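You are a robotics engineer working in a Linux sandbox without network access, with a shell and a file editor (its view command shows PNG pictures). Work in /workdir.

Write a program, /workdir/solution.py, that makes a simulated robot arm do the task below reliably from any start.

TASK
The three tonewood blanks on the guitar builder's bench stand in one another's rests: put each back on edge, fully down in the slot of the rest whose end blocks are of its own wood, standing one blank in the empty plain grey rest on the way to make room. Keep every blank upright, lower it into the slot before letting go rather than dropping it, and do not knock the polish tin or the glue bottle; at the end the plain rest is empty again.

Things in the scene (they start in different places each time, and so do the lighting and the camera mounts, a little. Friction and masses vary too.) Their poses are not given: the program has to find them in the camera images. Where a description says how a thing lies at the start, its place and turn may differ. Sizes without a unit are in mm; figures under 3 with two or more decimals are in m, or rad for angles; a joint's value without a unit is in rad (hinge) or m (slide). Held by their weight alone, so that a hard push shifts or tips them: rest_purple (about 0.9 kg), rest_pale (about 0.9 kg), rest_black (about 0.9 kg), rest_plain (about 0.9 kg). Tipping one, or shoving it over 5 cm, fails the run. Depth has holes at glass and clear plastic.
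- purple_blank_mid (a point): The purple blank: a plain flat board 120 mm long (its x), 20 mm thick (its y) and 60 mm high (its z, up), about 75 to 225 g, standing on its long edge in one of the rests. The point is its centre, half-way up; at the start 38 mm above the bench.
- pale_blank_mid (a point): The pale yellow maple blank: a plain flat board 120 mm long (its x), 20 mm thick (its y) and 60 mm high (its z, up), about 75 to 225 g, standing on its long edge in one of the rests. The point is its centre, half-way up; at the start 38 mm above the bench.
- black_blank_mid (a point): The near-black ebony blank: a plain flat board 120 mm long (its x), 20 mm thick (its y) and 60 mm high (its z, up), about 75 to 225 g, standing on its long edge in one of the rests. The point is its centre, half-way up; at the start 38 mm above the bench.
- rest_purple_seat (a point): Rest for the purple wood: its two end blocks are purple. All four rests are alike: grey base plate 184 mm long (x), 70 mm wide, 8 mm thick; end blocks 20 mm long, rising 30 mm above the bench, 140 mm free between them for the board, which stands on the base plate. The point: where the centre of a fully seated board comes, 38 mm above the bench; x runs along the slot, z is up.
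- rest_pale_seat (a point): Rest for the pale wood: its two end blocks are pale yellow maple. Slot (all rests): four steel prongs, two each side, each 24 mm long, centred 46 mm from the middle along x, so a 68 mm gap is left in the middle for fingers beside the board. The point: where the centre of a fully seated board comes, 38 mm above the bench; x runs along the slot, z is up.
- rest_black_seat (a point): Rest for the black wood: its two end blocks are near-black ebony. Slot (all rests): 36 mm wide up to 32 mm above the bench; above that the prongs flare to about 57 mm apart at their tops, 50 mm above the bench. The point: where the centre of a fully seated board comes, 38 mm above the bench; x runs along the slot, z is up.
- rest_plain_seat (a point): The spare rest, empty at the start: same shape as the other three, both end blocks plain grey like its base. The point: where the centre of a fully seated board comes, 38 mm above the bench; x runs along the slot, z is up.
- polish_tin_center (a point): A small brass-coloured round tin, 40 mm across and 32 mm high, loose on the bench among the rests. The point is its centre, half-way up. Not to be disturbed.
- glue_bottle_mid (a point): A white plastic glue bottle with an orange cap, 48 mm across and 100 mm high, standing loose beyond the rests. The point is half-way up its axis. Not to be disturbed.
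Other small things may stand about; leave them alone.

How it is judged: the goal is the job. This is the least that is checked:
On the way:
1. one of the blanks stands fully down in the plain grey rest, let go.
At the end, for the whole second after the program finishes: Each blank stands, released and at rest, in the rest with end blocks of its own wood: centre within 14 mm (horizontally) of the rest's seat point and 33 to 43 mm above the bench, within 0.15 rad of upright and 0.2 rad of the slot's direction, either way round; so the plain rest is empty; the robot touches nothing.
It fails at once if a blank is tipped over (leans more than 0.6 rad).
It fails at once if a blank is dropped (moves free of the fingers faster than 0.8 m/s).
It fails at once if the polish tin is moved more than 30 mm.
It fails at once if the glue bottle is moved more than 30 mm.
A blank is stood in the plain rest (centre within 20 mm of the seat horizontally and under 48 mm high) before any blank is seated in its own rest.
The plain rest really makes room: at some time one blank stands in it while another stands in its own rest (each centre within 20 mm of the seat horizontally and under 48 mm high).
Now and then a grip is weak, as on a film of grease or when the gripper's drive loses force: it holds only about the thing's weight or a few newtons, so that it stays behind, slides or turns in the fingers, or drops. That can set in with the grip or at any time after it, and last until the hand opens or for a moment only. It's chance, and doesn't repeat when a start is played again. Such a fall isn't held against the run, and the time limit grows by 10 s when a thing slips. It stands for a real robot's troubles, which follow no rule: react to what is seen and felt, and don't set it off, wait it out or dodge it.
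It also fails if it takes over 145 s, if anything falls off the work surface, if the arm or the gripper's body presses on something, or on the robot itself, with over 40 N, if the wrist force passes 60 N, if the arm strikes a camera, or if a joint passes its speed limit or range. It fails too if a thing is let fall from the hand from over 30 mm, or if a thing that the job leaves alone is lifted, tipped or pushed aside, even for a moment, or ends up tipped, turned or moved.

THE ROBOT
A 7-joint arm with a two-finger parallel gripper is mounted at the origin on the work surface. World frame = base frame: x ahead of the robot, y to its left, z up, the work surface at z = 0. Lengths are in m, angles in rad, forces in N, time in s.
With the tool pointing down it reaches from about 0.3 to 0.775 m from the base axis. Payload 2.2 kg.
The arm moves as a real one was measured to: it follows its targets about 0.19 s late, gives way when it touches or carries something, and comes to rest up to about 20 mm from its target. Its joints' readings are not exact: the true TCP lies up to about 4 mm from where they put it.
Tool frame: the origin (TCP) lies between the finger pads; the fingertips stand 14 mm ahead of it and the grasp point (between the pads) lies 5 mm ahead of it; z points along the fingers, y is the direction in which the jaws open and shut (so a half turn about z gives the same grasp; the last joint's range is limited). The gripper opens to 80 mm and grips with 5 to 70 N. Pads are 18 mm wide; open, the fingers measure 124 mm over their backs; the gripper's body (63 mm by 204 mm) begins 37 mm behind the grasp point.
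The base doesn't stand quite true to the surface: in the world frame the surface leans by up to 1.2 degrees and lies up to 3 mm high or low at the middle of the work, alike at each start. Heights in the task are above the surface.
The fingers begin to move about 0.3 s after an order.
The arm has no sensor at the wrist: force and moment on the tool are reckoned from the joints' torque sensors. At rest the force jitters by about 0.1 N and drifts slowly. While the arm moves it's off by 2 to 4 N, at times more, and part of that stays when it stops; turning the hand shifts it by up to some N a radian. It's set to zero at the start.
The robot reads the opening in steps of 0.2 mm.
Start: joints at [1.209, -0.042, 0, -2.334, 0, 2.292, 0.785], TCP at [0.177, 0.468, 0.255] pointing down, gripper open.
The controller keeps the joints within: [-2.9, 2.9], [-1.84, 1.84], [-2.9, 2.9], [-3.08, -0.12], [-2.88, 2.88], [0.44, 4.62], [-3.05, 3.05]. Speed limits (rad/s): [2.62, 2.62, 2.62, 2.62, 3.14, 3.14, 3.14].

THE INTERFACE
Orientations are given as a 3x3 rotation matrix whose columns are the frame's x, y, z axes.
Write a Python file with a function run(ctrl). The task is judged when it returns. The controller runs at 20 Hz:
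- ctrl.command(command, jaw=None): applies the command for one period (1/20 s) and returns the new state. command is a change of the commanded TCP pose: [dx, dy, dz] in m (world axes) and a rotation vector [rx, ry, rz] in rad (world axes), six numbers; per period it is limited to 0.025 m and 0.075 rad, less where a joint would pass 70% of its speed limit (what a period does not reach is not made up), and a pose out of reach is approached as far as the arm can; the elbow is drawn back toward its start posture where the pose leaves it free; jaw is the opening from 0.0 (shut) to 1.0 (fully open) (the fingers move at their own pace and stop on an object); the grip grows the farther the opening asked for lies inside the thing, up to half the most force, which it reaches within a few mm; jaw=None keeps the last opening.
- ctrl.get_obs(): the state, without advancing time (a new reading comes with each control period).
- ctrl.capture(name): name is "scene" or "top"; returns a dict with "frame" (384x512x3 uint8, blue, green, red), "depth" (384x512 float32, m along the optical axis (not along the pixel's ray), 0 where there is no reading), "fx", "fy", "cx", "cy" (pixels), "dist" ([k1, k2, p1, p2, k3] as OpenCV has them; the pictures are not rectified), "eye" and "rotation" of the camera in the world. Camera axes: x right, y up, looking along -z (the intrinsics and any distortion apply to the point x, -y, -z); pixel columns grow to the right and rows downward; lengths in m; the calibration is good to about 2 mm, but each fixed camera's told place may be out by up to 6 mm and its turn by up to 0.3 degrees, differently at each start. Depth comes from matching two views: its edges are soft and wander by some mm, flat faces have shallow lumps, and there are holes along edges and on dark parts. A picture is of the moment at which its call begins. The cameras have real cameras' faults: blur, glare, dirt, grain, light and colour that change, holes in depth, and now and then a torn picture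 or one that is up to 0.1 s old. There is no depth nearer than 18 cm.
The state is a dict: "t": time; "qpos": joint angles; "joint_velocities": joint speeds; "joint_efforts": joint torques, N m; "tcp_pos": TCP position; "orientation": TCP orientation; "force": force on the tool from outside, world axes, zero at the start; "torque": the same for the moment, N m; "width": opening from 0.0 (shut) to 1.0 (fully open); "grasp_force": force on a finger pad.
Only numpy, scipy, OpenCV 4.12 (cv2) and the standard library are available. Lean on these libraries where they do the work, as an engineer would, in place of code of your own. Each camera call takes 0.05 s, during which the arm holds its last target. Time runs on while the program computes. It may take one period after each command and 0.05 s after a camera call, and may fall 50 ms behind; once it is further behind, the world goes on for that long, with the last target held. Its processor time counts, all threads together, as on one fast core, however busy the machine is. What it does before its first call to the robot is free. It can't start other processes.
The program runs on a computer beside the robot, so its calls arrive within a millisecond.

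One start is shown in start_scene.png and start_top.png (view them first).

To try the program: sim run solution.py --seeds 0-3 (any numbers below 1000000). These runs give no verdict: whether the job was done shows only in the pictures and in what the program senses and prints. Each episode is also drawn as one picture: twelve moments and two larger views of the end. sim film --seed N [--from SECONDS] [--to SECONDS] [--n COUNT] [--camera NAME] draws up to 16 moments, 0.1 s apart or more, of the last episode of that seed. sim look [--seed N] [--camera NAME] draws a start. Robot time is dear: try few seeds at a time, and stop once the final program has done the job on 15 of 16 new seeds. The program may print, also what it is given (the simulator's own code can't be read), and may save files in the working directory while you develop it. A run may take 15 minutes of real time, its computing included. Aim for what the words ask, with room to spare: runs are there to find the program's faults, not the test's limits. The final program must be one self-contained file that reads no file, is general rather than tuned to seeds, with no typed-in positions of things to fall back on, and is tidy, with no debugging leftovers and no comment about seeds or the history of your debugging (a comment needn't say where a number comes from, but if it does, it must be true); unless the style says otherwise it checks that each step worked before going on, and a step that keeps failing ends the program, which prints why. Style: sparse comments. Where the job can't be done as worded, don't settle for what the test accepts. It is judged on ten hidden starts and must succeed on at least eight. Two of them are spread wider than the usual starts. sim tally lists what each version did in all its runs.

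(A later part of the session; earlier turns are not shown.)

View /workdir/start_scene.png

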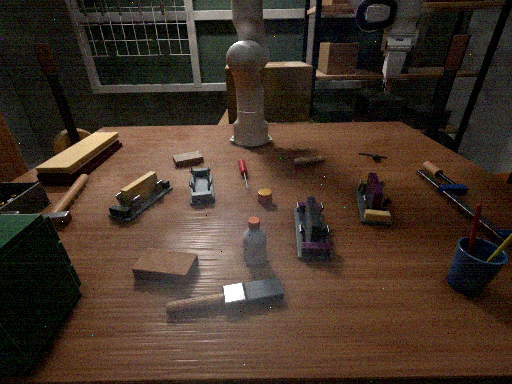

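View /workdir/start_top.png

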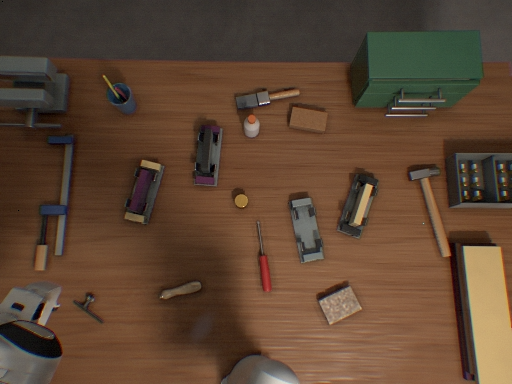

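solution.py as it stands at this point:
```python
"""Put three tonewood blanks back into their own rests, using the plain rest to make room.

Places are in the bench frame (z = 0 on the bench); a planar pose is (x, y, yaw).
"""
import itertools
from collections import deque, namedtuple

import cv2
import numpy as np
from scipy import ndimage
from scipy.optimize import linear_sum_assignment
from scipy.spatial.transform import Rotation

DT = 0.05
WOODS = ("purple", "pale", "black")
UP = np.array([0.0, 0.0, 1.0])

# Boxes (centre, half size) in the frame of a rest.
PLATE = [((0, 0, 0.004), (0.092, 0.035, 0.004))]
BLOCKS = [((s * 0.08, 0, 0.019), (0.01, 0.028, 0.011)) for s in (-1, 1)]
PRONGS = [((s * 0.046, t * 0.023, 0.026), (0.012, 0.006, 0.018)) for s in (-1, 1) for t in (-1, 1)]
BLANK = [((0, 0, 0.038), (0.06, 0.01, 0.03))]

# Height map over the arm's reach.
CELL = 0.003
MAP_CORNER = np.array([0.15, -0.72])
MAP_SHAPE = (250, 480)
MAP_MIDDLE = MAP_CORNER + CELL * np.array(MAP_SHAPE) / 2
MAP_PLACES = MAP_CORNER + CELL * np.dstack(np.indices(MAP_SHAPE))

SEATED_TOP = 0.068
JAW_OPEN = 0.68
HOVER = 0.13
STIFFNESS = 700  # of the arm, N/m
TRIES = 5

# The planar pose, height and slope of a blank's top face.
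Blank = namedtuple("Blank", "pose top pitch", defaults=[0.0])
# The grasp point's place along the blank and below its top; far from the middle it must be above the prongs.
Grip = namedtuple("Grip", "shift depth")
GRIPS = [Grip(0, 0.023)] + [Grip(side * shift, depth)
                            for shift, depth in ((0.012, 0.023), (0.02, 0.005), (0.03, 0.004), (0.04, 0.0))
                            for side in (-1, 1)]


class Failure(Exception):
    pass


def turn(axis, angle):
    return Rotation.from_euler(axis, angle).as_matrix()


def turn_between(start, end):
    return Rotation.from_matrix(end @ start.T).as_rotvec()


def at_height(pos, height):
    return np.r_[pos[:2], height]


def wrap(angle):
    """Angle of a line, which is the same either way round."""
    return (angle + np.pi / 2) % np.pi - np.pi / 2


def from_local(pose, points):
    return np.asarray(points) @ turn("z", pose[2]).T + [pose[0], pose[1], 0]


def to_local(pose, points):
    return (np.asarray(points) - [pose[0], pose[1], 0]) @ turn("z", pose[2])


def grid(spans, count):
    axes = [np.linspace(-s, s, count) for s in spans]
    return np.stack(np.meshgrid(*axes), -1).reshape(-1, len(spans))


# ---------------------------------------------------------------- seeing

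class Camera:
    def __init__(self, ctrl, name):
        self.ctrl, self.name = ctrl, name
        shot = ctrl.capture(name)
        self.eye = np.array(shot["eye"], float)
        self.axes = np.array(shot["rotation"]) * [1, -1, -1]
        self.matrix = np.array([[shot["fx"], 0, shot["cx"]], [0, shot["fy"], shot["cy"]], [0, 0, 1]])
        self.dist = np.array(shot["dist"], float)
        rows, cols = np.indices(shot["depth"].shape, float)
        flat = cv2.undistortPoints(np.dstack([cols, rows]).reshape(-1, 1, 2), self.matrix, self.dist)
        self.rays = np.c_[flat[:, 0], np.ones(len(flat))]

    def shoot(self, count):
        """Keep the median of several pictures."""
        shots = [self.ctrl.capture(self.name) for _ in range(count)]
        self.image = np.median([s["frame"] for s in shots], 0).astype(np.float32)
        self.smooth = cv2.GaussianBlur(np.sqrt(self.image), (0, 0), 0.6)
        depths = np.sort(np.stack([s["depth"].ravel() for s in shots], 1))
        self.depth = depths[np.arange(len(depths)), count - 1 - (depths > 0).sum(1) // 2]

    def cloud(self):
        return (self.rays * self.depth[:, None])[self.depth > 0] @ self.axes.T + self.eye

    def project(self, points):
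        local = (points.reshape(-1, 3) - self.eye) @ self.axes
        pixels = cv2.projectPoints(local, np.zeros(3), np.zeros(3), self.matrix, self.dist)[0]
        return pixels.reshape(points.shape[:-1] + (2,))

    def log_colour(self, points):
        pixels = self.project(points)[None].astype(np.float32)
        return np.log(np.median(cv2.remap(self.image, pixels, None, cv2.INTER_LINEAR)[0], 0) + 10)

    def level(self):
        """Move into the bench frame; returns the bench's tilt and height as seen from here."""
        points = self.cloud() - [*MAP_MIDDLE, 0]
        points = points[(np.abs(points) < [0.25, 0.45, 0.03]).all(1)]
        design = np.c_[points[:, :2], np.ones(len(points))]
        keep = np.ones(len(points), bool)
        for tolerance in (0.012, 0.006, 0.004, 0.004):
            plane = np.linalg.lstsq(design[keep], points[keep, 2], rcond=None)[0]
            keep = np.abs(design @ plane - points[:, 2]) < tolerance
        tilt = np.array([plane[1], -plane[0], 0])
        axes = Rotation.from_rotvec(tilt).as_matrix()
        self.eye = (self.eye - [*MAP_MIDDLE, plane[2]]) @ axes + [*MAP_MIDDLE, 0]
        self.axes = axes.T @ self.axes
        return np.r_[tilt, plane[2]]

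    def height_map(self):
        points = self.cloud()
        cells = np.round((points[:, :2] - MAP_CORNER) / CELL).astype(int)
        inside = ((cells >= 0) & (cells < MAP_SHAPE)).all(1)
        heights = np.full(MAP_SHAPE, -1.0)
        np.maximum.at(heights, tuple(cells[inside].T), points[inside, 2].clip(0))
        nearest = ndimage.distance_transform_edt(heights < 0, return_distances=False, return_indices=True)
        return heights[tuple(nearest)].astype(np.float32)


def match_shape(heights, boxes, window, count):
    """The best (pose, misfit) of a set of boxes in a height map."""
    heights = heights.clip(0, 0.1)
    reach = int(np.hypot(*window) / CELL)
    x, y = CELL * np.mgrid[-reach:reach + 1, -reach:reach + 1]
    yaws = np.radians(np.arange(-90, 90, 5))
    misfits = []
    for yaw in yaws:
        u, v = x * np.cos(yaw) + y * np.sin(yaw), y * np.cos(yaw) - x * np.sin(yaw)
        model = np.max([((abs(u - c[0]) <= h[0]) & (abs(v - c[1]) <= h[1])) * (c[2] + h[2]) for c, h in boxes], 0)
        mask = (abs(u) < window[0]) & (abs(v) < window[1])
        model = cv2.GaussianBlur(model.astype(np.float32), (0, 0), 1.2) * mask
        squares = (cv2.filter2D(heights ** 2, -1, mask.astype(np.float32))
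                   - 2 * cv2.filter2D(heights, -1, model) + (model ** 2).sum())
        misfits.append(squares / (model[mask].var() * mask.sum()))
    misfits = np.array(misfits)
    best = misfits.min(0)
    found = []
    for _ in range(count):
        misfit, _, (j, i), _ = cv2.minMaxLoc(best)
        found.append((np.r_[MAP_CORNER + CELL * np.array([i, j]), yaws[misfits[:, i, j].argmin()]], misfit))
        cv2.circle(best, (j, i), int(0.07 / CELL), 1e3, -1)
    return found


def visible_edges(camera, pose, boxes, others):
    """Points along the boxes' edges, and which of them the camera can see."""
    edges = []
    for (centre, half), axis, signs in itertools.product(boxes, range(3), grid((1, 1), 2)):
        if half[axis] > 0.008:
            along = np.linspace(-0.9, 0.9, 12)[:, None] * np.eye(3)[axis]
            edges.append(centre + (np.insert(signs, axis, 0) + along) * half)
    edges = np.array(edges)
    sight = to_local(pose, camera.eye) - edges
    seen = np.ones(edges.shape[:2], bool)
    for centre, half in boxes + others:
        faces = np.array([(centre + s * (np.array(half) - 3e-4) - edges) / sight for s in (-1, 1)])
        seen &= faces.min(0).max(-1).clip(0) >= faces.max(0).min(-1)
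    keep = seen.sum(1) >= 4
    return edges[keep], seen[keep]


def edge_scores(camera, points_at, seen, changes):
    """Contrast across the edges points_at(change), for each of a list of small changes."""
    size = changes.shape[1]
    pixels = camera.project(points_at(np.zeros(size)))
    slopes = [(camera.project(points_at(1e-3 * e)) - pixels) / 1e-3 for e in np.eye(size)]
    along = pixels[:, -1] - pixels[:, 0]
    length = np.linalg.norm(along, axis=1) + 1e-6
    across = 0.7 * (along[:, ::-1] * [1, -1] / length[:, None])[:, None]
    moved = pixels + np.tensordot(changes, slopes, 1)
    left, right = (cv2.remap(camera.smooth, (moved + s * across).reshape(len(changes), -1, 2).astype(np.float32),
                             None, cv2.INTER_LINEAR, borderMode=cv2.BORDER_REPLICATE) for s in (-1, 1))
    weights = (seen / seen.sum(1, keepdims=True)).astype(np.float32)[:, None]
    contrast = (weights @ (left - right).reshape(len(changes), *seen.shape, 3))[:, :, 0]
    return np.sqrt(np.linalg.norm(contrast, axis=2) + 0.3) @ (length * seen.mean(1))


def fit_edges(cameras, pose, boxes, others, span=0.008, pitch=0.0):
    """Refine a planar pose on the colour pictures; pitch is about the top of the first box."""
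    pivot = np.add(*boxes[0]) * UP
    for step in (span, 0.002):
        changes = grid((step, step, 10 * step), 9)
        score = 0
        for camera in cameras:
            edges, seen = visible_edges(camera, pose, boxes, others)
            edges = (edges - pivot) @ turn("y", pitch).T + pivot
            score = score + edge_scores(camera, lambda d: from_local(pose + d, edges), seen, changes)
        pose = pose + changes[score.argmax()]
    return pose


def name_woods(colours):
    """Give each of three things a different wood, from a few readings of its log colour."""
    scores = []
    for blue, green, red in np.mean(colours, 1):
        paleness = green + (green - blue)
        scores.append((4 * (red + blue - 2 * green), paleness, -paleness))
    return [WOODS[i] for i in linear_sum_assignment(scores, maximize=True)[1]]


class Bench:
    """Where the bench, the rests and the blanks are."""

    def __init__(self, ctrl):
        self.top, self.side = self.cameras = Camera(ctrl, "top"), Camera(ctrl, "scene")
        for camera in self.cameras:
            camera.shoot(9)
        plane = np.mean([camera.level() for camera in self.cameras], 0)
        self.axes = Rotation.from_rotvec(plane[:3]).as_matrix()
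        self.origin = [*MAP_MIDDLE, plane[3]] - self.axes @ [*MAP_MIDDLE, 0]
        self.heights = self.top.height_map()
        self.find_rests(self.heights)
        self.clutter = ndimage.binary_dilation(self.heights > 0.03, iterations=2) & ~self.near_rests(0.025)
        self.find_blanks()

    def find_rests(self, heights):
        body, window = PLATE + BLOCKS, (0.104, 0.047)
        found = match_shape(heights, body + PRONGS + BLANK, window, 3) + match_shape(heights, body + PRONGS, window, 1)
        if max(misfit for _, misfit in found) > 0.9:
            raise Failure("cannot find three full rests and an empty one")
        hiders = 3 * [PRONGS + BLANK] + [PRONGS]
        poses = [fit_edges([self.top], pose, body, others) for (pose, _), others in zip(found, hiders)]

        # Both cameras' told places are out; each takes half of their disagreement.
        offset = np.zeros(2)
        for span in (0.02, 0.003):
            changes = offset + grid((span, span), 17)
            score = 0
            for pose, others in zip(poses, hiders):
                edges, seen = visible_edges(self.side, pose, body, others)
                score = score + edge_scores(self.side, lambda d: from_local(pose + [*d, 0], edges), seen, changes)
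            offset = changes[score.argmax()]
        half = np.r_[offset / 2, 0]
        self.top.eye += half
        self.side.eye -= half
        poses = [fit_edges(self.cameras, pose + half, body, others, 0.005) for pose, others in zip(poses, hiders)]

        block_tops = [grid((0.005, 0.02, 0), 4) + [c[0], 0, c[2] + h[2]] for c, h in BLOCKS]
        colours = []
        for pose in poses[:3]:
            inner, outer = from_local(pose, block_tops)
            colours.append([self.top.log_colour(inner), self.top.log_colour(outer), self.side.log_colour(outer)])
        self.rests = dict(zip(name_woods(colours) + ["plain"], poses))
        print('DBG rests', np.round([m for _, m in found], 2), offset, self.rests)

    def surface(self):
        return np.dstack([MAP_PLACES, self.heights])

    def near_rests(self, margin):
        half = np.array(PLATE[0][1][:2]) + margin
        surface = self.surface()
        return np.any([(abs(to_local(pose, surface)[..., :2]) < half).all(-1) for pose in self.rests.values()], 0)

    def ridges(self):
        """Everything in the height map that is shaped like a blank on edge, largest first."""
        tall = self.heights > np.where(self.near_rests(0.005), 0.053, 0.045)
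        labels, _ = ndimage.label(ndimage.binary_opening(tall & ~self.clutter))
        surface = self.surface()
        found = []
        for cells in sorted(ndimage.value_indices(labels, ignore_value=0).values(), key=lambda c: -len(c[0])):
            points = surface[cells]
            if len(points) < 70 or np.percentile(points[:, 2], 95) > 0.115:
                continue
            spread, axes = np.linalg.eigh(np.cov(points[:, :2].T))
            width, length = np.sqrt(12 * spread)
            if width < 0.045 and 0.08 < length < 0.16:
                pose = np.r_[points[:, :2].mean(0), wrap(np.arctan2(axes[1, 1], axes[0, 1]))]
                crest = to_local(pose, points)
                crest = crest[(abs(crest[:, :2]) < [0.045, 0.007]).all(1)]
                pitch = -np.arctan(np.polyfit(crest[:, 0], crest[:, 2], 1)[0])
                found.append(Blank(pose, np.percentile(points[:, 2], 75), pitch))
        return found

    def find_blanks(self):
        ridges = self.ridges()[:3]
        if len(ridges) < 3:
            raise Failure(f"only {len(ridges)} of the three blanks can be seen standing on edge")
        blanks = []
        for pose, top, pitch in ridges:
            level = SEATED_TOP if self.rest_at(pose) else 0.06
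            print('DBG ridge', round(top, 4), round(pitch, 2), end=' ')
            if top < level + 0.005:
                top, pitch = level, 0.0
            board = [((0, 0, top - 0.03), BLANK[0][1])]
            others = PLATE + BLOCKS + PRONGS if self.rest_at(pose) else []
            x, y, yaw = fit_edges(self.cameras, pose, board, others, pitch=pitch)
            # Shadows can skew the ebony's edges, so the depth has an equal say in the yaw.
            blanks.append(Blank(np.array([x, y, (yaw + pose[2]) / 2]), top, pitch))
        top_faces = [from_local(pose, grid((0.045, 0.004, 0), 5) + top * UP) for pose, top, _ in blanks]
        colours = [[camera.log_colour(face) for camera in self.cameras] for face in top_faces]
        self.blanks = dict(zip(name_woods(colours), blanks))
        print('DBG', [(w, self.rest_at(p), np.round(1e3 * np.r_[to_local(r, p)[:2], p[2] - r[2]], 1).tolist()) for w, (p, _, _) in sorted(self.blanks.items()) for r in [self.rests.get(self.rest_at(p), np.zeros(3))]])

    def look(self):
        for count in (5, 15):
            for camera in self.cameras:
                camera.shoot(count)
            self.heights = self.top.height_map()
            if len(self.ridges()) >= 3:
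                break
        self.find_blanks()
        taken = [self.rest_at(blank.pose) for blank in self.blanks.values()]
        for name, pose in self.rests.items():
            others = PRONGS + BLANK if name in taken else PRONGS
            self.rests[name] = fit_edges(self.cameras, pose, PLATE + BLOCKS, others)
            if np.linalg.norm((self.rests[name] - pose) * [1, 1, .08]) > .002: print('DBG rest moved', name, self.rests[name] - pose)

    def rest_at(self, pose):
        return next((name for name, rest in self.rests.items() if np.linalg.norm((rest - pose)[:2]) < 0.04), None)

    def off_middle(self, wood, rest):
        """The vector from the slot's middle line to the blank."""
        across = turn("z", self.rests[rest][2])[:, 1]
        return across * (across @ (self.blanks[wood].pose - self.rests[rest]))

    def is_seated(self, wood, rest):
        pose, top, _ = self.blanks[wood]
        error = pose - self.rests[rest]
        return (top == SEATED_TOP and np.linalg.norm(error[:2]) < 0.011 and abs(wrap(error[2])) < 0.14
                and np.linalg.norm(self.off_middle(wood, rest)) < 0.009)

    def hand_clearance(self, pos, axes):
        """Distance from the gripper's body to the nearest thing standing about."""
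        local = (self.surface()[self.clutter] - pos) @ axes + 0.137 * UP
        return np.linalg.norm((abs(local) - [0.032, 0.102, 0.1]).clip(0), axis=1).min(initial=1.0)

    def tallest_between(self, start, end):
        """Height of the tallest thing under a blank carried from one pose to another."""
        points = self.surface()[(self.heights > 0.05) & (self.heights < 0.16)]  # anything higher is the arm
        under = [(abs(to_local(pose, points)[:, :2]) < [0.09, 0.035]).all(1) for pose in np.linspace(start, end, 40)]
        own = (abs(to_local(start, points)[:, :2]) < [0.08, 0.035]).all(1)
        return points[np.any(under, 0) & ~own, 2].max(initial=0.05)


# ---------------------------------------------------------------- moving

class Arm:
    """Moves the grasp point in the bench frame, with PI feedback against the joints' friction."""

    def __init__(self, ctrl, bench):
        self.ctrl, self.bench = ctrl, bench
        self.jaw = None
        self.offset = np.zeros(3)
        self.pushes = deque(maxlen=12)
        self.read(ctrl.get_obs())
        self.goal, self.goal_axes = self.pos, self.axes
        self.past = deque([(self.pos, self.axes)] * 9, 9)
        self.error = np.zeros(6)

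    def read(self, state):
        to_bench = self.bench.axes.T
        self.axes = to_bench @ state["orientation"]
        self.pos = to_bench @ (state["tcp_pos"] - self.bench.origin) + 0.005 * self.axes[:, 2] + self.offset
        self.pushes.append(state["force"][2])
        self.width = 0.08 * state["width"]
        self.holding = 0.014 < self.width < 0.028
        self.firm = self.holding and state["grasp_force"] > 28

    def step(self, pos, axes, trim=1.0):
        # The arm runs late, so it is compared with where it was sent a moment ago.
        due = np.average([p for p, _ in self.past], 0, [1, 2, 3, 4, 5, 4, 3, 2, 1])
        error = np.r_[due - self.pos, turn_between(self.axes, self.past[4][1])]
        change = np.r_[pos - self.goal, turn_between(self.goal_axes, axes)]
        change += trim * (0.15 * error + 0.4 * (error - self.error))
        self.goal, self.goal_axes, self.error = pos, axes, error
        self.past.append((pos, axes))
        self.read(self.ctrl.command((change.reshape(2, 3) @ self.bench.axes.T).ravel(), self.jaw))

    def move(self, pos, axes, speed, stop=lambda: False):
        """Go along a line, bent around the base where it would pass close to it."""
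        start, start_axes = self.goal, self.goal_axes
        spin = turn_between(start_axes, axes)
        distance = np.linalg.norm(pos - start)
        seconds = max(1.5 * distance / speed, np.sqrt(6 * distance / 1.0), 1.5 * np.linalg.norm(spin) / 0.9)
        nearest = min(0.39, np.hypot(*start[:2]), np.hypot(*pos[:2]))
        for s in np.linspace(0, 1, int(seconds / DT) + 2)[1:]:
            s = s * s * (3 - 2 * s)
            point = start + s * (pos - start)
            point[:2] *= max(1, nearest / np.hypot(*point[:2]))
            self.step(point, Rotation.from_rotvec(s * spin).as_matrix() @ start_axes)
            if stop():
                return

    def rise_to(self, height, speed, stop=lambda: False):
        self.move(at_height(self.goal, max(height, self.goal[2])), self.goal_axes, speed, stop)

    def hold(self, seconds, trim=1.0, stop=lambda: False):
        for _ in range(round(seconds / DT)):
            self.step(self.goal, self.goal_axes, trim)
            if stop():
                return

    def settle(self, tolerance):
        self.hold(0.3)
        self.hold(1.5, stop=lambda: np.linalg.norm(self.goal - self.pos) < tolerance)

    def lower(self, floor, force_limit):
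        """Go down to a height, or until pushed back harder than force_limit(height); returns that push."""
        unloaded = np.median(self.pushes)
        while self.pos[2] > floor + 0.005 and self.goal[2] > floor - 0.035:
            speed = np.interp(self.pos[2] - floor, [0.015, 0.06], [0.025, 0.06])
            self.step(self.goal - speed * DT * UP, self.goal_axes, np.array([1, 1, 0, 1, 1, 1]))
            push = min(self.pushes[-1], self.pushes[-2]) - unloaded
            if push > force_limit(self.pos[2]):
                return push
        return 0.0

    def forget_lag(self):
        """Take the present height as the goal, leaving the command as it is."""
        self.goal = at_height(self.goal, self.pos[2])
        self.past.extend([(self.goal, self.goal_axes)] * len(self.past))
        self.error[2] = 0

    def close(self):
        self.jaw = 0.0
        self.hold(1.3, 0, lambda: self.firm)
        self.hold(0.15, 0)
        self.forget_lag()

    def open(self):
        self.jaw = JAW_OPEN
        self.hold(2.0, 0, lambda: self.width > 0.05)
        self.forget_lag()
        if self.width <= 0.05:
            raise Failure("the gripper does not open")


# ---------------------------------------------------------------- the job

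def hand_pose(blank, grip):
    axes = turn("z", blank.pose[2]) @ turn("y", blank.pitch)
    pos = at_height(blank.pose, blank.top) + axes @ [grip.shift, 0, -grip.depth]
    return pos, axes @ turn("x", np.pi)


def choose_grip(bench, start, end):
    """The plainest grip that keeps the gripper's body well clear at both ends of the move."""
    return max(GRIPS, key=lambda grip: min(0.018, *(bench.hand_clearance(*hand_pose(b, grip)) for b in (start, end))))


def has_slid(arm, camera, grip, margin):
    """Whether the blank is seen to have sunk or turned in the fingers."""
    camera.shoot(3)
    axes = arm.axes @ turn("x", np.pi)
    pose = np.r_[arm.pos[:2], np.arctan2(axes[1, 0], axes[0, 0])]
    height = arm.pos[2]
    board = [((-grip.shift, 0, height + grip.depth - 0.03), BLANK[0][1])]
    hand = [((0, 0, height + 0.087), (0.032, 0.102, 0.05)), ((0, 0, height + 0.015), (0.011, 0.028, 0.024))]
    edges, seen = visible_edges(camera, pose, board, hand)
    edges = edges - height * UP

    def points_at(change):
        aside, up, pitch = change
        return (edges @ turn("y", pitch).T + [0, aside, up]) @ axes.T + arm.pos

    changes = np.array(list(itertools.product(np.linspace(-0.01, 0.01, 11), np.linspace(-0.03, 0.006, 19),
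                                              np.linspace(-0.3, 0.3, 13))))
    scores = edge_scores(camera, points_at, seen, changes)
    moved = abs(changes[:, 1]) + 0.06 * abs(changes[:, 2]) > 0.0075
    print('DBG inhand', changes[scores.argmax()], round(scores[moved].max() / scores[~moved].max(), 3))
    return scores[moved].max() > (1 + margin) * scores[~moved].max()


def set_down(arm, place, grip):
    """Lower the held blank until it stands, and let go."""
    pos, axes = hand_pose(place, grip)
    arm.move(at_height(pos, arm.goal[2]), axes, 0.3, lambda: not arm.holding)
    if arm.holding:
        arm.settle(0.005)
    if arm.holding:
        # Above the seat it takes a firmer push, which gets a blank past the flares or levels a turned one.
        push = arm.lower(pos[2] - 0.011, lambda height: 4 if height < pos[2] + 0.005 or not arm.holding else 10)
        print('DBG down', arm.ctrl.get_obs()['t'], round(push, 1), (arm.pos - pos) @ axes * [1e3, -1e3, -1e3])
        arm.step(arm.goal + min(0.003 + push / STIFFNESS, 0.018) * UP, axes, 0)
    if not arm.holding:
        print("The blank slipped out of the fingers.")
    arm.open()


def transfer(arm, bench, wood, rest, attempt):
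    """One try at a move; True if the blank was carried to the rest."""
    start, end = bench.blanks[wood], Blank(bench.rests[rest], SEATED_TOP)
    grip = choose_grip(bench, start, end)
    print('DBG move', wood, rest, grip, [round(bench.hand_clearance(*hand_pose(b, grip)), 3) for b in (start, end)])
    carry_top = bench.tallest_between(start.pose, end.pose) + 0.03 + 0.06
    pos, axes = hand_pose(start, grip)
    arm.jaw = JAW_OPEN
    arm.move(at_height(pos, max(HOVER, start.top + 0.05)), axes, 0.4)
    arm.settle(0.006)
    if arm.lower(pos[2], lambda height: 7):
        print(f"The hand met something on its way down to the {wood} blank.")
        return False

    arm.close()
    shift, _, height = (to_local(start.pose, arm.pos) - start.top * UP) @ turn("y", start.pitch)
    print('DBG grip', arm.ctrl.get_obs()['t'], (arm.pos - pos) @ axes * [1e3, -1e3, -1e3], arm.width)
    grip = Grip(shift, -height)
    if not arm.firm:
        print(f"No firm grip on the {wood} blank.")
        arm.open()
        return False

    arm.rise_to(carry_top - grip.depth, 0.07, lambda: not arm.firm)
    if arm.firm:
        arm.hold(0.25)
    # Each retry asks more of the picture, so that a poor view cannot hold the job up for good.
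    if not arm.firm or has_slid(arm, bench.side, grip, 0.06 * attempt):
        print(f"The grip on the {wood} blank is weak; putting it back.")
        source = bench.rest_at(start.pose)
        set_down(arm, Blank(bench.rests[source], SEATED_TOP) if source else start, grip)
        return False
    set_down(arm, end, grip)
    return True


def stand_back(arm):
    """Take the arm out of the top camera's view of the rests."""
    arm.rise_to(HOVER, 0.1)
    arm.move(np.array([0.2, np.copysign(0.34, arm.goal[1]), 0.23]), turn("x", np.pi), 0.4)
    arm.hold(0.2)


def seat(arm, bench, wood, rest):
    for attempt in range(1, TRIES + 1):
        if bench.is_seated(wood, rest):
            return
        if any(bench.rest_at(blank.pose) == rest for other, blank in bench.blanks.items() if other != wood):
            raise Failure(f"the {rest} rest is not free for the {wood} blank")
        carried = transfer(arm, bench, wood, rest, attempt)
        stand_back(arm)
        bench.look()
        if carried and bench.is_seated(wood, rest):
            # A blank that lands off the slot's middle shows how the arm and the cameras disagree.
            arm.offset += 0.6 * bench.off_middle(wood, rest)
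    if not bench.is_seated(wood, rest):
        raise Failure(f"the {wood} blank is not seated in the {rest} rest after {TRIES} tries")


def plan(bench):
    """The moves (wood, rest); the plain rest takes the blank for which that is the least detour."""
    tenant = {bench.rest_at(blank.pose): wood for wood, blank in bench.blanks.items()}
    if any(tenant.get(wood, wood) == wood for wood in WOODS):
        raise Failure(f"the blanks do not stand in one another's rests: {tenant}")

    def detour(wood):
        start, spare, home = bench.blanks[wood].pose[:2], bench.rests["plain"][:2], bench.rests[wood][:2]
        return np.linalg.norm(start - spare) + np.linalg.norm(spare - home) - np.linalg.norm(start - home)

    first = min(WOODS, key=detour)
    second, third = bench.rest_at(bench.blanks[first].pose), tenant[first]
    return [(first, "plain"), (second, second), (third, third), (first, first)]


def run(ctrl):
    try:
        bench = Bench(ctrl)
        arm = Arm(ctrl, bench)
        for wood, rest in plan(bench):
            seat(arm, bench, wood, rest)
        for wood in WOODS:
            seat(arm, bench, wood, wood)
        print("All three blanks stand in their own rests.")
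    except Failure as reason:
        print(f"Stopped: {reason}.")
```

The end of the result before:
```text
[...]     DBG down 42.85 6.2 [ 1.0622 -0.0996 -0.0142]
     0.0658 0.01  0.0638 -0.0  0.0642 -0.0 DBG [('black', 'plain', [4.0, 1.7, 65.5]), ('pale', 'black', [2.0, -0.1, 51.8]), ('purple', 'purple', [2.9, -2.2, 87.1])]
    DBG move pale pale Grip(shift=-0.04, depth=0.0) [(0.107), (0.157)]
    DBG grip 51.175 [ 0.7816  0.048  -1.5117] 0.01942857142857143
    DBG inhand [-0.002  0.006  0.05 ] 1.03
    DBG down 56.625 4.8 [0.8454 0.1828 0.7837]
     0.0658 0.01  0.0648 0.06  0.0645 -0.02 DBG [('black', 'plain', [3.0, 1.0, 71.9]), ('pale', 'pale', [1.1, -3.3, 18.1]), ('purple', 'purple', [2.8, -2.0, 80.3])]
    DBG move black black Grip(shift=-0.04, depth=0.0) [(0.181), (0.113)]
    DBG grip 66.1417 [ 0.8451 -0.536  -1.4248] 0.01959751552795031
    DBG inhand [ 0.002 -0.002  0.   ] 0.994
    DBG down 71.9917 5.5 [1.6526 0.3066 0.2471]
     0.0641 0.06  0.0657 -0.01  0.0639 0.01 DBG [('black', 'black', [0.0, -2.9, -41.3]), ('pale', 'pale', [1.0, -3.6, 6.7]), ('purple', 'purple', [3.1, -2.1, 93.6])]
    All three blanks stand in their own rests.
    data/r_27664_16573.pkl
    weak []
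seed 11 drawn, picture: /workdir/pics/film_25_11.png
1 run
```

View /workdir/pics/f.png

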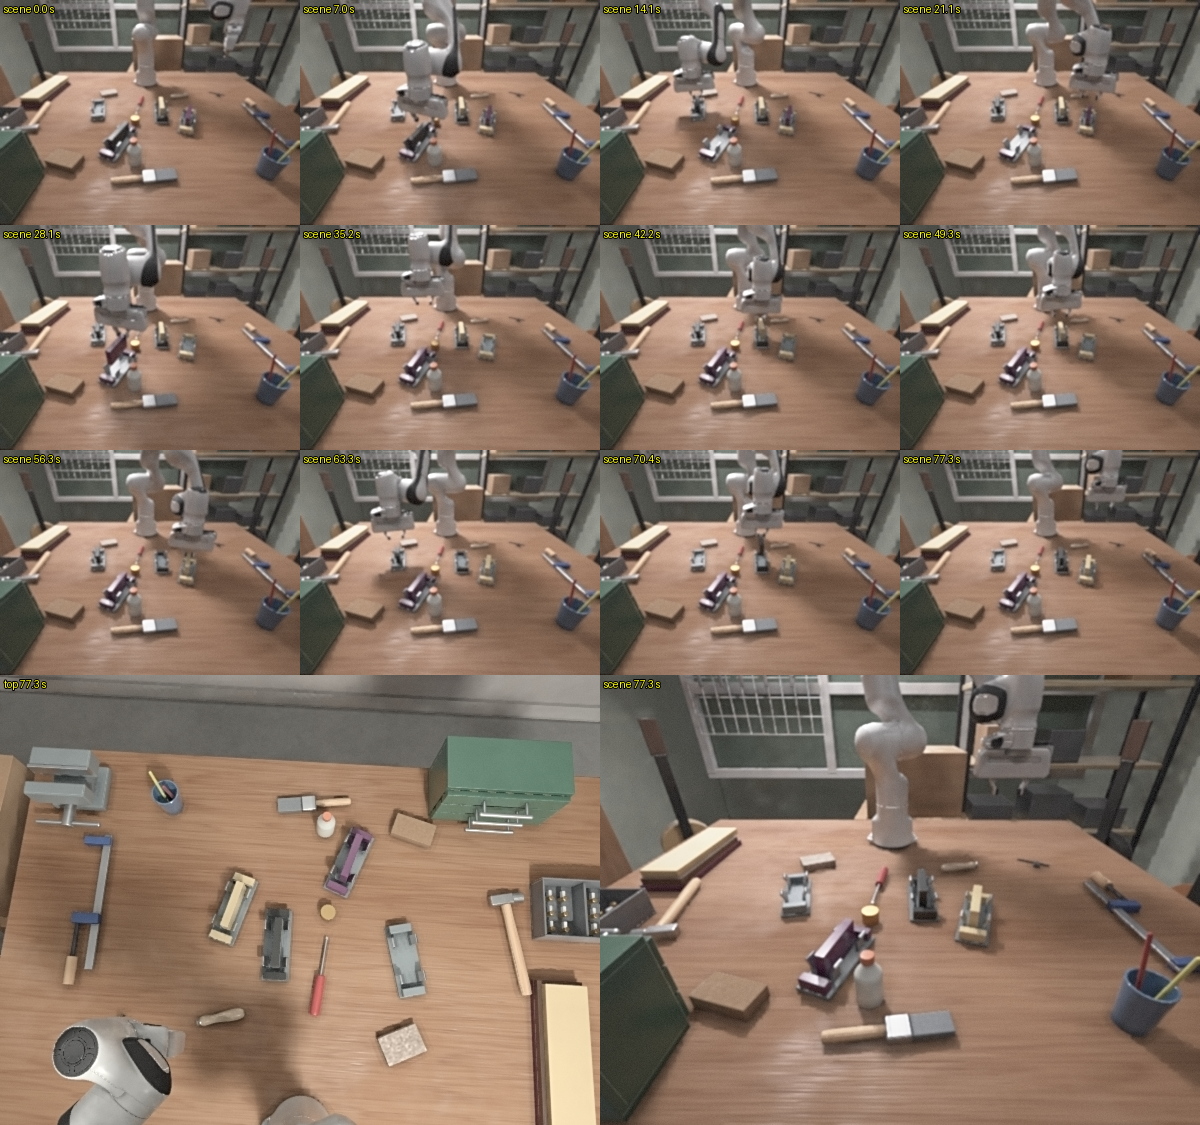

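```bash
cd /workdir; cp solution.py solution_dbg.py; sed -i '/DBG/d' solution.py; python3 - <<'E'
import pickle,numpy as np
from scipy.spatial.transform import Rotation as R
L=pickle.load(open('data/r_27664_16573.pkl','rb'))[0]
print([R.from_matrix(b['axes']@b['gaxes'].T).as_rotvec().round(3) for a,b in zip(L,L[1:]) if a['grasp_force']>5>b['grasp_force']])
s=open('solution.py').read()
a='''        print("All three blanks stand in their own rests.")
'''
assert a in s
s=s.replace(a,'''        miss = max(np.linalg.norm((bench.blanks[wood].pose - bench.rests[wood])[:2]) for wood in WOODS)
        print(f"All three blanks stand in their own rests, at most {1000 * miss:.0f} mm from the seat.")
''')
open('solution.py','w').write(s)
E
cat solution.py; awk 'length>120' solution.py
```

```text
[array([-0.002, -0.007, -0.001]), array([ 0.001, -0.004,  0.005]), array([ 0.002, -0.007,  0.008]), array([ 0.   , -0.004, -0.001]), array([-0.   , -0.009,  0.001])]
"""Put three tonewood blanks back into their own rests, using the plain rest to make room.

Places are in the bench frame (z = 0 on the bench); a planar pose is (x, y, yaw).
"""
import itertools
from collections import deque, namedtuple

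import cv2
import numpy as np
from scipy import ndimage
from scipy.optimize import linear_sum_assignment
from scipy.spatial.transform import Rotation

DT = 0.05
WOODS = ("purple", "pale", "black")
UP = np.array([0.0, 0.0, 1.0])

# Boxes (centre, half size) in the frame of a rest.
PLATE = [((0, 0, 0.004), (0.092, 0.035, 0.004))]
BLOCKS = [((s * 0.08, 0, 0.019), (0.01, 0.028, 0.011)) for s in (-1, 1)]
PRONGS = [((s * 0.046, t * 0.023, 0.026), (0.012, 0.006, 0.018)) for s in (-1, 1) for t in (-1, 1)]
BLANK = [((0, 0, 0.038), (0.06, 0.01, 0.03))]

# Height map over the arm's reach.
CELL = 0.003
MAP_CORNER = np.array([0.15, -0.72])
MAP_SHAPE = (250, 480)
MAP_MIDDLE = MAP_CORNER + CELL * np.array(MAP_SHAPE) / 2
MAP_PLACES = MAP_CORNER + CELL * np.dstack(np.indices(MAP_SHAPE))

SEATED_TOP = 0.068
JAW_OPEN = 0.68
HOVER = 0.13
STIFFNESS = 700  # of the arm, N/m
TRIES = 5

# The planar pose, height and slope of a blank's top face.
Blank = namedtuple("Blank", "pose top pitch", defaults=[0.0])
# The grasp point's place along the blank and below its top; far from the middle it must be above the prongs.
Grip = namedtuple("Grip", "shift depth")
GRIPS = [Grip(0, 0.023)] + [Grip(side * shift, depth)
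                            for shift, depth in ((0.012, 0.023), (0.02, 0.005), (0.03, 0.004), (0.04, 0.0))
                            for side in (-1, 1)]


class Failure(Exception):
    pass


def turn(axis, angle):
    return Rotation.from_euler(axis, angle).as_matrix()


def turn_between(start, end):
    return Rotation.from_matrix(end @ start.T).as_rotvec()


def at_height(pos, height):
    return np.r_[pos[:2], height]


def wrap(angle):
    """Angle of a line, which is the same either way round."""
    return (angle + np.pi / 2) % np.pi - np.pi / 2


def from_local(pose, points):
    return np.asarray(points) @ turn("z", pose[2]).T + [pose[0], pose[1], 0]


def to_local(pose, points):
    return (np.asarray(points) - [pose[0], pose[1], 0]) @ turn("z", pose[2])


def grid(spans, count):
    axes = [np.linspace(-s, s, count) for s in spans]
    return np.stack(np.meshgrid(*axes), -1).reshape(-1, len(spans))


# ---------------------------------------------------------------- seeing

class Camera:
    def __init__(self, ctrl, name):
        self.ctrl, self.name = ctrl, name
        shot = ctrl.capture(name)
        self.eye = np.array(shot["eye"], float)
        self.axes = np.array(shot["rotation"]) * [1, -1, -1]
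        self.matrix = np.array([[shot["fx"], 0, shot["cx"]], [0, shot["fy"], shot["cy"]], [0, 0, 1]])
        self.dist = np.array(shot["dist"], float)
        rows, cols = np.indices(shot["depth"].shape, float)
        flat = cv2.undistortPoints(np.dstack([cols, rows]).reshape(-1, 1, 2), self.matrix, self.dist)
        self.rays = np.c_[flat[:, 0], np.ones(len(flat))]

    def shoot(self, count):
        """Keep the median of several pictures."""
        shots = [self.ctrl.capture(self.name) for _ in range(count)]
        self.image = np.median([s["frame"] for s in shots], 0).astype(np.float32)
        self.smooth = cv2.GaussianBlur(np.sqrt(self.image), (0, 0), 0.6)
        depths = np.sort(np.stack([s["depth"].ravel() for s in shots], 1))
        self.depth = depths[np.arange(len(depths)), count - 1 - (depths > 0).sum(1) // 2]

    def cloud(self):
        return (self.rays * self.depth[:, None])[self.depth > 0] @ self.axes.T + self.eye

    def project(self, points):
        local = (points.reshape(-1, 3) - self.eye) @ self.axes
        pixels = cv2.projectPoints(local, np.zeros(3), np.zeros(3), self.matrix, self.dist)[0]
        return pixels.reshape(points.shape[:-1] + (2,))

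    def log_colour(self, points):
        pixels = self.project(points)[None].astype(np.float32)
        return np.log(np.median(cv2.remap(self.image, pixels, None, cv2.INTER_LINEAR)[0], 0) + 10)

    def level(self):
        """Move into the bench frame; returns the bench's tilt and height as seen from here."""
        points = self.cloud() - [*MAP_MIDDLE, 0]
        points = points[(np.abs(points) < [0.25, 0.45, 0.03]).all(1)]
        design = np.c_[points[:, :2], np.ones(len(points))]
        keep = np.ones(len(points), bool)
        for tolerance in (0.012, 0.006, 0.004, 0.004):
            plane = np.linalg.lstsq(design[keep], points[keep, 2], rcond=None)[0]
            keep = np.abs(design @ plane - points[:, 2]) < tolerance
        tilt = np.array([plane[1], -plane[0], 0])
        axes = Rotation.from_rotvec(tilt).as_matrix()
        self.eye = (self.eye - [*MAP_MIDDLE, plane[2]]) @ axes + [*MAP_MIDDLE, 0]
        self.axes = axes.T @ self.axes
        return np.r_[tilt, plane[2]]

    def height_map(self):
        points = self.cloud()
        cells = np.round((points[:, :2] - MAP_CORNER) / CELL).astype(int)
        inside = ((cells >= 0) & (cells < MAP_SHAPE)).all(1)
        heights = np.full(MAP_SHAPE, -1.0)
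        np.maximum.at(heights, tuple(cells[inside].T), points[inside, 2].clip(0))
        nearest = ndimage.distance_transform_edt(heights < 0, return_distances=False, return_indices=True)
        return heights[tuple(nearest)].astype(np.float32)


def match_shape(heights, boxes, window, count):
    """The best (pose, misfit) of a set of boxes in a height map."""
    heights = heights.clip(0, 0.1)
    reach = int(np.hypot(*window) / CELL)
    x, y = CELL * np.mgrid[-reach:reach + 1, -reach:reach + 1]
    yaws = np.radians(np.arange(-90, 90, 5))
    misfits = []
    for yaw in yaws:
        u, v = x * np.cos(yaw) + y * np.sin(yaw), y * np.cos(yaw) - x * np.sin(yaw)
        model = np.max([((abs(u - c[0]) <= h[0]) & (abs(v - c[1]) <= h[1])) * (c[2] + h[2]) for c, h in boxes], 0)
        mask = (abs(u) < window[0]) & (abs(v) < window[1])
        model = cv2.GaussianBlur(model.astype(np.float32), (0, 0), 1.2) * mask
        squares = (cv2.filter2D(heights ** 2, -1, mask.astype(np.float32))
                   - 2 * cv2.filter2D(heights, -1, model) + (model ** 2).sum())
        misfits.append(squares / (model[mask].var() * mask.sum()))
    misfits = np.array(misfits)
    best = misfits.min(0)
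    found = []
    for _ in range(count):
        misfit, _, (j, i), _ = cv2.minMaxLoc(best)
        found.append((np.r_[MAP_CORNER + CELL * np.array([i, j]), yaws[misfits[:, i, j].argmin()]], misfit))
        cv2.circle(best, (j, i), int(0.07 / CELL), 1e3, -1)
    return found


def visible_edges(camera, pose, boxes, others):
    """Points along the boxes' edges, and which of them the camera can see."""
    edges = []
    for (centre, half), axis, signs in itertools.product(boxes, range(3), grid((1, 1), 2)):
        if half[axis] > 0.008:
            along = np.linspace(-0.9, 0.9, 12)[:, None] * np.eye(3)[axis]
            edges.append(centre + (np.insert(signs, axis, 0) + along) * half)
    edges = np.array(edges)
    sight = to_local(pose, camera.eye) - edges
    seen = np.ones(edges.shape[:2], bool)
    for centre, half in boxes + others:
        faces = np.array([(centre + s * (np.array(half) - 3e-4) - edges) / sight for s in (-1, 1)])
        seen &= faces.min(0).max(-1).clip(0) >= faces.max(0).min(-1)
    keep = seen.sum(1) >= 4
    return edges[keep], seen[keep]


def edge_scores(camera, points_at, seen, changes):
    """Contrast across the edges points_at(change), for each of a list of small changes."""
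    size = changes.shape[1]
    pixels = camera.project(points_at(np.zeros(size)))
    slopes = [(camera.project(points_at(1e-3 * e)) - pixels) / 1e-3 for e in np.eye(size)]
    along = pixels[:, -1] - pixels[:, 0]
    length = np.linalg.norm(along, axis=1) + 1e-6
    across = 0.7 * (along[:, ::-1] * [1, -1] / length[:, None])[:, None]
    moved = pixels + np.tensordot(changes, slopes, 1)
    left, right = (cv2.remap(camera.smooth, (moved + s * across).reshape(len(changes), -1, 2).astype(np.float32),
                             None, cv2.INTER_LINEAR, borderMode=cv2.BORDER_REPLICATE) for s in (-1, 1))
    weights = (seen / seen.sum(1, keepdims=True)).astype(np.float32)[:, None]
    contrast = (weights @ (left - right).reshape(len(changes), *seen.shape, 3))[:, :, 0]
    return np.sqrt(np.linalg.norm(contrast, axis=2) + 0.3) @ (length * seen.mean(1))


def fit_edges(cameras, pose, boxes, others, span=0.008, pitch=0.0):
    """Refine a planar pose on the colour pictures; pitch is about the top of the first box."""
    pivot = np.add(*boxes[0]) * UP
    for step in (span, 0.002):
        changes = grid((step, step, 10 * step), 9)
        score = 0
        for camera in cameras:
            edges, seen = visible_edges(camera, pose, boxes, others)
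            edges = (edges - pivot) @ turn("y", pitch).T + pivot
            score = score + edge_scores(camera, lambda d: from_local(pose + d, edges), seen, changes)
        pose = pose + changes[score.argmax()]
    return pose


def name_woods(colours):
    """Give each of three things a different wood, from a few readings of its log colour."""
    scores = []
    for blue, green, red in np.mean(colours, 1):
        paleness = green + (green - blue)
        scores.append((4 * (red + blue - 2 * green), paleness, -paleness))
    return [WOODS[i] for i in linear_sum_assignment(scores, maximize=True)[1]]


class Bench:
    """Where the bench, the rests and the blanks are."""

    def __init__(self, ctrl):
        self.top, self.side = self.cameras = Camera(ctrl, "top"), Camera(ctrl, "scene")
        for camera in self.cameras:
            camera.shoot(9)
        plane = np.mean([camera.level() for camera in self.cameras], 0)
        self.axes = Rotation.from_rotvec(plane[:3]).as_matrix()
        self.origin = [*MAP_MIDDLE, plane[3]] - self.axes @ [*MAP_MIDDLE, 0]
        self.heights = self.top.height_map()
        self.find_rests(self.heights)
        self.clutter = ndimage.binary_dilation(self.heights > 0.03, iterations=2) & ~self.near_rests(0.025)
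        self.find_blanks()

    def find_rests(self, heights):
        body, window = PLATE + BLOCKS, (0.104, 0.047)
        found = match_shape(heights, body + PRONGS + BLANK, window, 3) + match_shape(heights, body + PRONGS, window, 1)
        if max(misfit for _, misfit in found) > 0.9:
            raise Failure("cannot find three full rests and an empty one")
        hiders = 3 * [PRONGS + BLANK] + [PRONGS]
        poses = [fit_edges([self.top], pose, body, others) for (pose, _), others in zip(found, hiders)]

        # Both cameras' told places are out; each takes half of their disagreement.
        offset = np.zeros(2)
        for span in (0.02, 0.003):
            changes = offset + grid((span, span), 17)
            score = 0
            for pose, others in zip(poses, hiders):
                edges, seen = visible_edges(self.side, pose, body, others)
                score = score + edge_scores(self.side, lambda d: from_local(pose + [*d, 0], edges), seen, changes)
            offset = changes[score.argmax()]
        half = np.r_[offset / 2, 0]
        self.top.eye += half
        self.side.eye -= half
        poses = [fit_edges(self.cameras, pose + half, body, others, 0.005) for pose, others in zip(poses, hiders)]

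        block_tops = [grid((0.005, 0.02, 0), 4) + [c[0], 0, c[2] + h[2]] for c, h in BLOCKS]
        colours = []
        for pose in poses[:3]:
            inner, outer = from_local(pose, block_tops)
            colours.append([self.top.log_colour(inner), self.top.log_colour(outer), self.side.log_colour(outer)])
        self.rests = dict(zip(name_woods(colours) + ["plain"], poses))

    def surface(self):
        return np.dstack([MAP_PLACES, self.heights])

    def near_rests(self, margin):
        half = np.array(PLATE[0][1][:2]) + margin
        surface = self.surface()
        return np.any([(abs(to_local(pose, surface)[..., :2]) < half).all(-1) for pose in self.rests.values()], 0)

    def ridges(self):
        """Everything in the height map that is shaped like a blank on edge, largest first."""
        tall = self.heights > np.where(self.near_rests(0.005), 0.053, 0.045)
        labels, _ = ndimage.label(ndimage.binary_opening(tall & ~self.clutter))
        surface = self.surface()
        found = []
        for cells in sorted(ndimage.value_indices(labels, ignore_value=0).values(), key=lambda c: -len(c[0])):
            points = surface[cells]
            if len(points) < 70 or np.percentile(points[:, 2], 95) > 0.115:
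                continue
            spread, axes = np.linalg.eigh(np.cov(points[:, :2].T))
            width, length = np.sqrt(12 * spread)
            if width < 0.045 and 0.08 < length < 0.16:
                pose = np.r_[points[:, :2].mean(0), wrap(np.arctan2(axes[1, 1], axes[0, 1]))]
                crest = to_local(pose, points)
                crest = crest[(abs(crest[:, :2]) < [0.045, 0.007]).all(1)]
                pitch = -np.arctan(np.polyfit(crest[:, 0], crest[:, 2], 1)[0])
                found.append(Blank(pose, np.percentile(points[:, 2], 75), pitch))
        return found

    def find_blanks(self):
        ridges = self.ridges()[:3]
        if len(ridges) < 3:
            raise Failure(f"only {len(ridges)} of the three blanks can be seen standing on edge")
        blanks = []
        for pose, top, pitch in ridges:
            level = SEATED_TOP if self.rest_at(pose) else 0.06
            if top < level + 0.005:
                top, pitch = level, 0.0
            board = [((0, 0, top - 0.03), BLANK[0][1])]
            others = PLATE + BLOCKS + PRONGS if self.rest_at(pose) else []
            x, y, yaw = fit_edges(self.cameras, pose, board, others, pitch=pitch)
            # Shadows can skew the ebony's edges, so the depth has an equal say in the yaw.
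            blanks.append(Blank(np.array([x, y, (yaw + pose[2]) / 2]), top, pitch))
        top_faces = [from_local(pose, grid((0.045, 0.004, 0), 5) + top * UP) for pose, top, _ in blanks]
        colours = [[camera.log_colour(face) for camera in self.cameras] for face in top_faces]
        self.blanks = dict(zip(name_woods(colours), blanks))

    def look(self):
        for count in (5, 15):
            for camera in self.cameras:
                camera.shoot(count)
            self.heights = self.top.height_map()
            if len(self.ridges()) >= 3:
                break
        self.find_blanks()
        taken = [self.rest_at(blank.pose) for blank in self.blanks.values()]
        for name, pose in self.rests.items():
            others = PRONGS + BLANK if name in taken else PRONGS
            self.rests[name] = fit_edges(self.cameras, pose, PLATE + BLOCKS, others)

    def rest_at(self, pose):
        return next((name for name, rest in self.rests.items() if np.linalg.norm((rest - pose)[:2]) < 0.04), None)

    def off_middle(self, wood, rest):
        """The vector from the slot's middle line to the blank."""
        across = turn("z", self.rests[rest][2])[:, 1]
        return across * (across @ (self.blanks[wood].pose - self.rests[rest]))

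    def is_seated(self, wood, rest):
        pose, top, _ = self.blanks[wood]
        error = pose - self.rests[rest]
        return (top == SEATED_TOP and np.linalg.norm(error[:2]) < 0.011 and abs(wrap(error[2])) < 0.14
                and np.linalg.norm(self.off_middle(wood, rest)) < 0.009)

    def hand_clearance(self, pos, axes):
        """Distance from the gripper's body to the nearest thing standing about."""
        local = (self.surface()[self.clutter] - pos) @ axes + 0.137 * UP
        return np.linalg.norm((abs(local) - [0.032, 0.102, 0.1]).clip(0), axis=1).min(initial=1.0)

    def tallest_between(self, start, end):
        """Height of the tallest thing under a blank carried from one pose to another."""
        points = self.surface()[(self.heights > 0.05) & (self.heights < 0.16)]  # anything higher is the arm
        under = [(abs(to_local(pose, points)[:, :2]) < [0.09, 0.035]).all(1) for pose in np.linspace(start, end, 40)]
        own = (abs(to_local(start, points)[:, :2]) < [0.08, 0.035]).all(1)
        return points[np.any(under, 0) & ~own, 2].max(initial=0.05)


# ---------------------------------------------------------------- moving

class Arm:
    """Moves the grasp point in the bench frame, with PI feedback against the joints' friction."""

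    def __init__(self, ctrl, bench):
        self.ctrl, self.bench = ctrl, bench
        self.jaw = None
        self.offset = np.zeros(3)
        self.pushes = deque(maxlen=12)
        self.read(ctrl.get_obs())
        self.goal, self.goal_axes = self.pos, self.axes
        self.past = deque([(self.pos, self.axes)] * 9, 9)
        self.error = np.zeros(6)

    def read(self, state):
        to_bench = self.bench.axes.T
        self.axes = to_bench @ state["orientation"]
        self.pos = to_bench @ (state["tcp_pos"] - self.bench.origin) + 0.005 * self.axes[:, 2] + self.offset
        self.pushes.append(state["force"][2])
        self.width = 0.08 * state["width"]
        self.holding = 0.014 < self.width < 0.028
        self.firm = self.holding and state["grasp_force"] > 28

    def step(self, pos, axes, trim=1.0):
        # The arm runs late, so it is compared with where it was sent a moment ago.
        due = np.average([p for p, _ in self.past], 0, [1, 2, 3, 4, 5, 4, 3, 2, 1])
        error = np.r_[due - self.pos, turn_between(self.axes, self.past[4][1])]
        change = np.r_[pos - self.goal, turn_between(self.goal_axes, axes)]
        change += trim * (0.15 * error + 0.4 * (error - self.error))
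        self.goal, self.goal_axes, self.error = pos, axes, error
        self.past.append((pos, axes))
        self.read(self.ctrl.command((change.reshape(2, 3) @ self.bench.axes.T).ravel(), self.jaw))

    def move(self, pos, axes, speed, stop=lambda: False):
        """Go along a line, bent around the base where it would pass close to it."""
        start, start_axes = self.goal, self.goal_axes
        spin = turn_between(start_axes, axes)
        distance = np.linalg.norm(pos - start)
        seconds = max(1.5 * distance / speed, np.sqrt(6 * distance / 1.0), 1.5 * np.linalg.norm(spin) / 0.9)
        nearest = min(0.39, np.hypot(*start[:2]), np.hypot(*pos[:2]))
        for s in np.linspace(0, 1, int(seconds / DT) + 2)[1:]:
            s = s * s * (3 - 2 * s)
            point = start + s * (pos - start)
            point[:2] *= max(1, nearest / np.hypot(*point[:2]))
            self.step(point, Rotation.from_rotvec(s * spin).as_matrix() @ start_axes)
            if stop():
                return

    def rise_to(self, height, speed, stop=lambda: False):
        self.move(at_height(self.goal, max(height, self.goal[2])), self.goal_axes, speed, stop)

    def hold(self, seconds, trim=1.0, stop=lambda: False):
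        for _ in range(round(seconds / DT)):
            self.step(self.goal, self.goal_axes, trim)
            if stop():
                return

    def settle(self, tolerance):
        self.hold(0.3)
        self.hold(1.5, stop=lambda: np.linalg.norm(self.goal - self.pos) < tolerance)

    def lower(self, floor, force_limit):
        """Go down to a height, or until pushed back harder than force_limit(height); returns that push."""
        unloaded = np.median(self.pushes)
        while self.pos[2] > floor + 0.005 and self.goal[2] > floor - 0.035:
            speed = np.interp(self.pos[2] - floor, [0.015, 0.06], [0.025, 0.06])
            self.step(self.goal - speed * DT * UP, self.goal_axes, np.array([1, 1, 0, 1, 1, 1]))
            push = min(self.pushes[-1], self.pushes[-2]) - unloaded
            if push > force_limit(self.pos[2]):
                return push
        return 0.0

    def forget_lag(self):
        """Take the present height as the goal, leaving the command as it is."""
        self.goal = at_height(self.goal, self.pos[2])
        self.past.extend([(self.goal, self.goal_axes)] * len(self.past))
        self.error[2] = 0

    def close(self):
        self.jaw = 0.0
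        self.hold(1.3, 0, lambda: self.firm)
        self.hold(0.15, 0)
        self.forget_lag()

    def open(self):
        self.jaw = JAW_OPEN
        self.hold(2.0, 0, lambda: self.width > 0.05)
        self.forget_lag()
        if self.width <= 0.05:
            raise Failure("the gripper does not open")


# ---------------------------------------------------------------- the job

def hand_pose(blank, grip):
    axes = turn("z", blank.pose[2]) @ turn("y", blank.pitch)
    pos = at_height(blank.pose, blank.top) + axes @ [grip.shift, 0, -grip.depth]
    return pos, axes @ turn("x", np.pi)


def choose_grip(bench, start, end):
    """The plainest grip that keeps the gripper's body well clear at both ends of the move."""
    return max(GRIPS, key=lambda grip: min(0.018, *(bench.hand_clearance(*hand_pose(b, grip)) for b in (start, end))))


def has_slid(arm, camera, grip, margin):
    """Whether the blank is seen to have sunk or turned in the fingers."""
    camera.shoot(3)
    axes = arm.axes @ turn("x", np.pi)
    pose = np.r_[arm.pos[:2], np.arctan2(axes[1, 0], axes[0, 0])]
    height = arm.pos[2]
    board = [((-grip.shift, 0, height + grip.depth - 0.03), BLANK[0][1])]
    hand = [((0, 0, height + 0.087), (0.032, 0.102, 0.05)), ((0, 0, height + 0.015), (0.011, 0.028, 0.024))]
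    edges, seen = visible_edges(camera, pose, board, hand)
    edges = edges - height * UP

    def points_at(change):
        aside, up, pitch = change
        return (edges @ turn("y", pitch).T + [0, aside, up]) @ axes.T + arm.pos

    changes = np.array(list(itertools.product(np.linspace(-0.01, 0.01, 11), np.linspace(-0.03, 0.006, 19),
                                              np.linspace(-0.3, 0.3, 13))))
    scores = edge_scores(camera, points_at, seen, changes)
    moved = abs(changes[:, 1]) + 0.06 * abs(changes[:, 2]) > 0.0075
    return scores[moved].max() > (1 + margin) * scores[~moved].max()


def set_down(arm, place, grip):
    """Lower the held blank until it stands, and let go."""
    pos, axes = hand_pose(place, grip)
    arm.move(at_height(pos, arm.goal[2]), axes, 0.3, lambda: not arm.holding)
    if arm.holding:
        arm.settle(0.005)
    if arm.holding:
        # Above the seat it takes a firmer push, which gets a blank past the flares or levels a turned one.
        push = arm.lower(pos[2] - 0.011, lambda height: 4 if height < pos[2] + 0.005 or not arm.holding else 10)
        arm.step(arm.goal + min(0.003 + push / STIFFNESS, 0.018) * UP, axes, 0)
    if not arm.holding:
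        print("The blank slipped out of the fingers.")
    arm.open()


def transfer(arm, bench, wood, rest, attempt):
    """One try at a move; True if the blank was carried to the rest."""
    start, end = bench.blanks[wood], Blank(bench.rests[rest], SEATED_TOP)
    grip = choose_grip(bench, start, end)
    carry_top = bench.tallest_between(start.pose, end.pose) + 0.03 + 0.06
    pos, axes = hand_pose(start, grip)
    arm.jaw = JAW_OPEN
    arm.move(at_height(pos, max(HOVER, start.top + 0.05)), axes, 0.4)
    arm.settle(0.006)
    if arm.lower(pos[2], lambda height: 7):
        print(f"The hand met something on its way down to the {wood} blank.")
        return False

    arm.close()
    shift, _, height = (to_local(start.pose, arm.pos) - start.top * UP) @ turn("y", start.pitch)
    grip = Grip(shift, -height)
    if not arm.firm:
        print(f"No firm grip on the {wood} blank.")
        arm.open()
        return False

    arm.rise_to(carry_top - grip.depth, 0.07, lambda: not arm.firm)
    if arm.firm:
        arm.hold(0.25)
    # Each retry asks more of the picture, so that a poor view cannot hold the job up for good.
    if not arm.firm or has_slid(arm, bench.side, grip, 0.06 * attempt):
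        print(f"The grip on the {wood} blank is weak; putting it back.")
        source = bench.rest_at(start.pose)
        set_down(arm, Blank(bench.rests[source], SEATED_TOP) if source else start, grip)
        return False
    set_down(arm, end, grip)
    return True


def stand_back(arm):
    """Take the arm out of the top camera's view of the rests."""
    arm.rise_to(HOVER, 0.1)
    arm.move(np.array([0.2, np.copysign(0.34, arm.goal[1]), 0.23]), turn("x", np.pi), 0.4)
    arm.hold(0.2)


def seat(arm, bench, wood, rest):
    for attempt in range(1, TRIES + 1):
        if bench.is_seated(wood, rest):
            return
        if any(bench.rest_at(blank.pose) == rest for other, blank in bench.blanks.items() if other != wood):
            raise Failure(f"the {rest} rest is not free for the {wood} blank")
        carried = transfer(arm, bench, wood, rest, attempt)
        stand_back(arm)
        bench.look()
        if carried and bench.is_seated(wood, rest):
            # A blank that lands off the slot's middle shows how the arm and the cameras disagree.
            arm.offset += 0.6 * bench.off_middle(wood, rest)
    if not bench.is_seated(wood, rest):
        raise Failure(f"the {wood} blank is not seated in the {rest} rest after {TRIES} tries")


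def plan(bench):
    """The moves (wood, rest); the plain rest takes the blank for which that is the least detour."""
    tenant = {bench.rest_at(blank.pose): wood for wood, blank in bench.blanks.items()}
    if any(tenant.get(wood, wood) == wood for wood in WOODS):
        raise Failure(f"the blanks do not stand in one another's rests: {tenant}")

    def detour(wood):
        start, spare, home = bench.blanks[wood].pose[:2], bench.rests["plain"][:2], bench.rests[wood][:2]
        return np.linalg.norm(start - spare) + np.linalg.norm(spare - home) - np.linalg.norm(start - home)

    first = min(WOODS, key=detour)
    second, third = bench.rest_at(bench.blanks[first].pose), tenant[first]
    return [(first, "plain"), (second, second), (third, third), (first, first)]


def run(ctrl):
    try:
        bench = Bench(ctrl)
        arm = Arm(ctrl, bench)
        for wood, rest in plan(bench):
            seat(arm, bench, wood, rest)
        for wood in WOODS:
            seat(arm, bench, wood, wood)
        miss = max(np.linalg.norm((bench.blanks[wood].pose - bench.rests[wood])[:2]) for wood in WOODS)
        print(f"All three blanks stand in their own rests, at most {1000 * miss:.0f} mm from the seat.")
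    except Failure as reason:
        print(f"Stopped: {reason}.")
```

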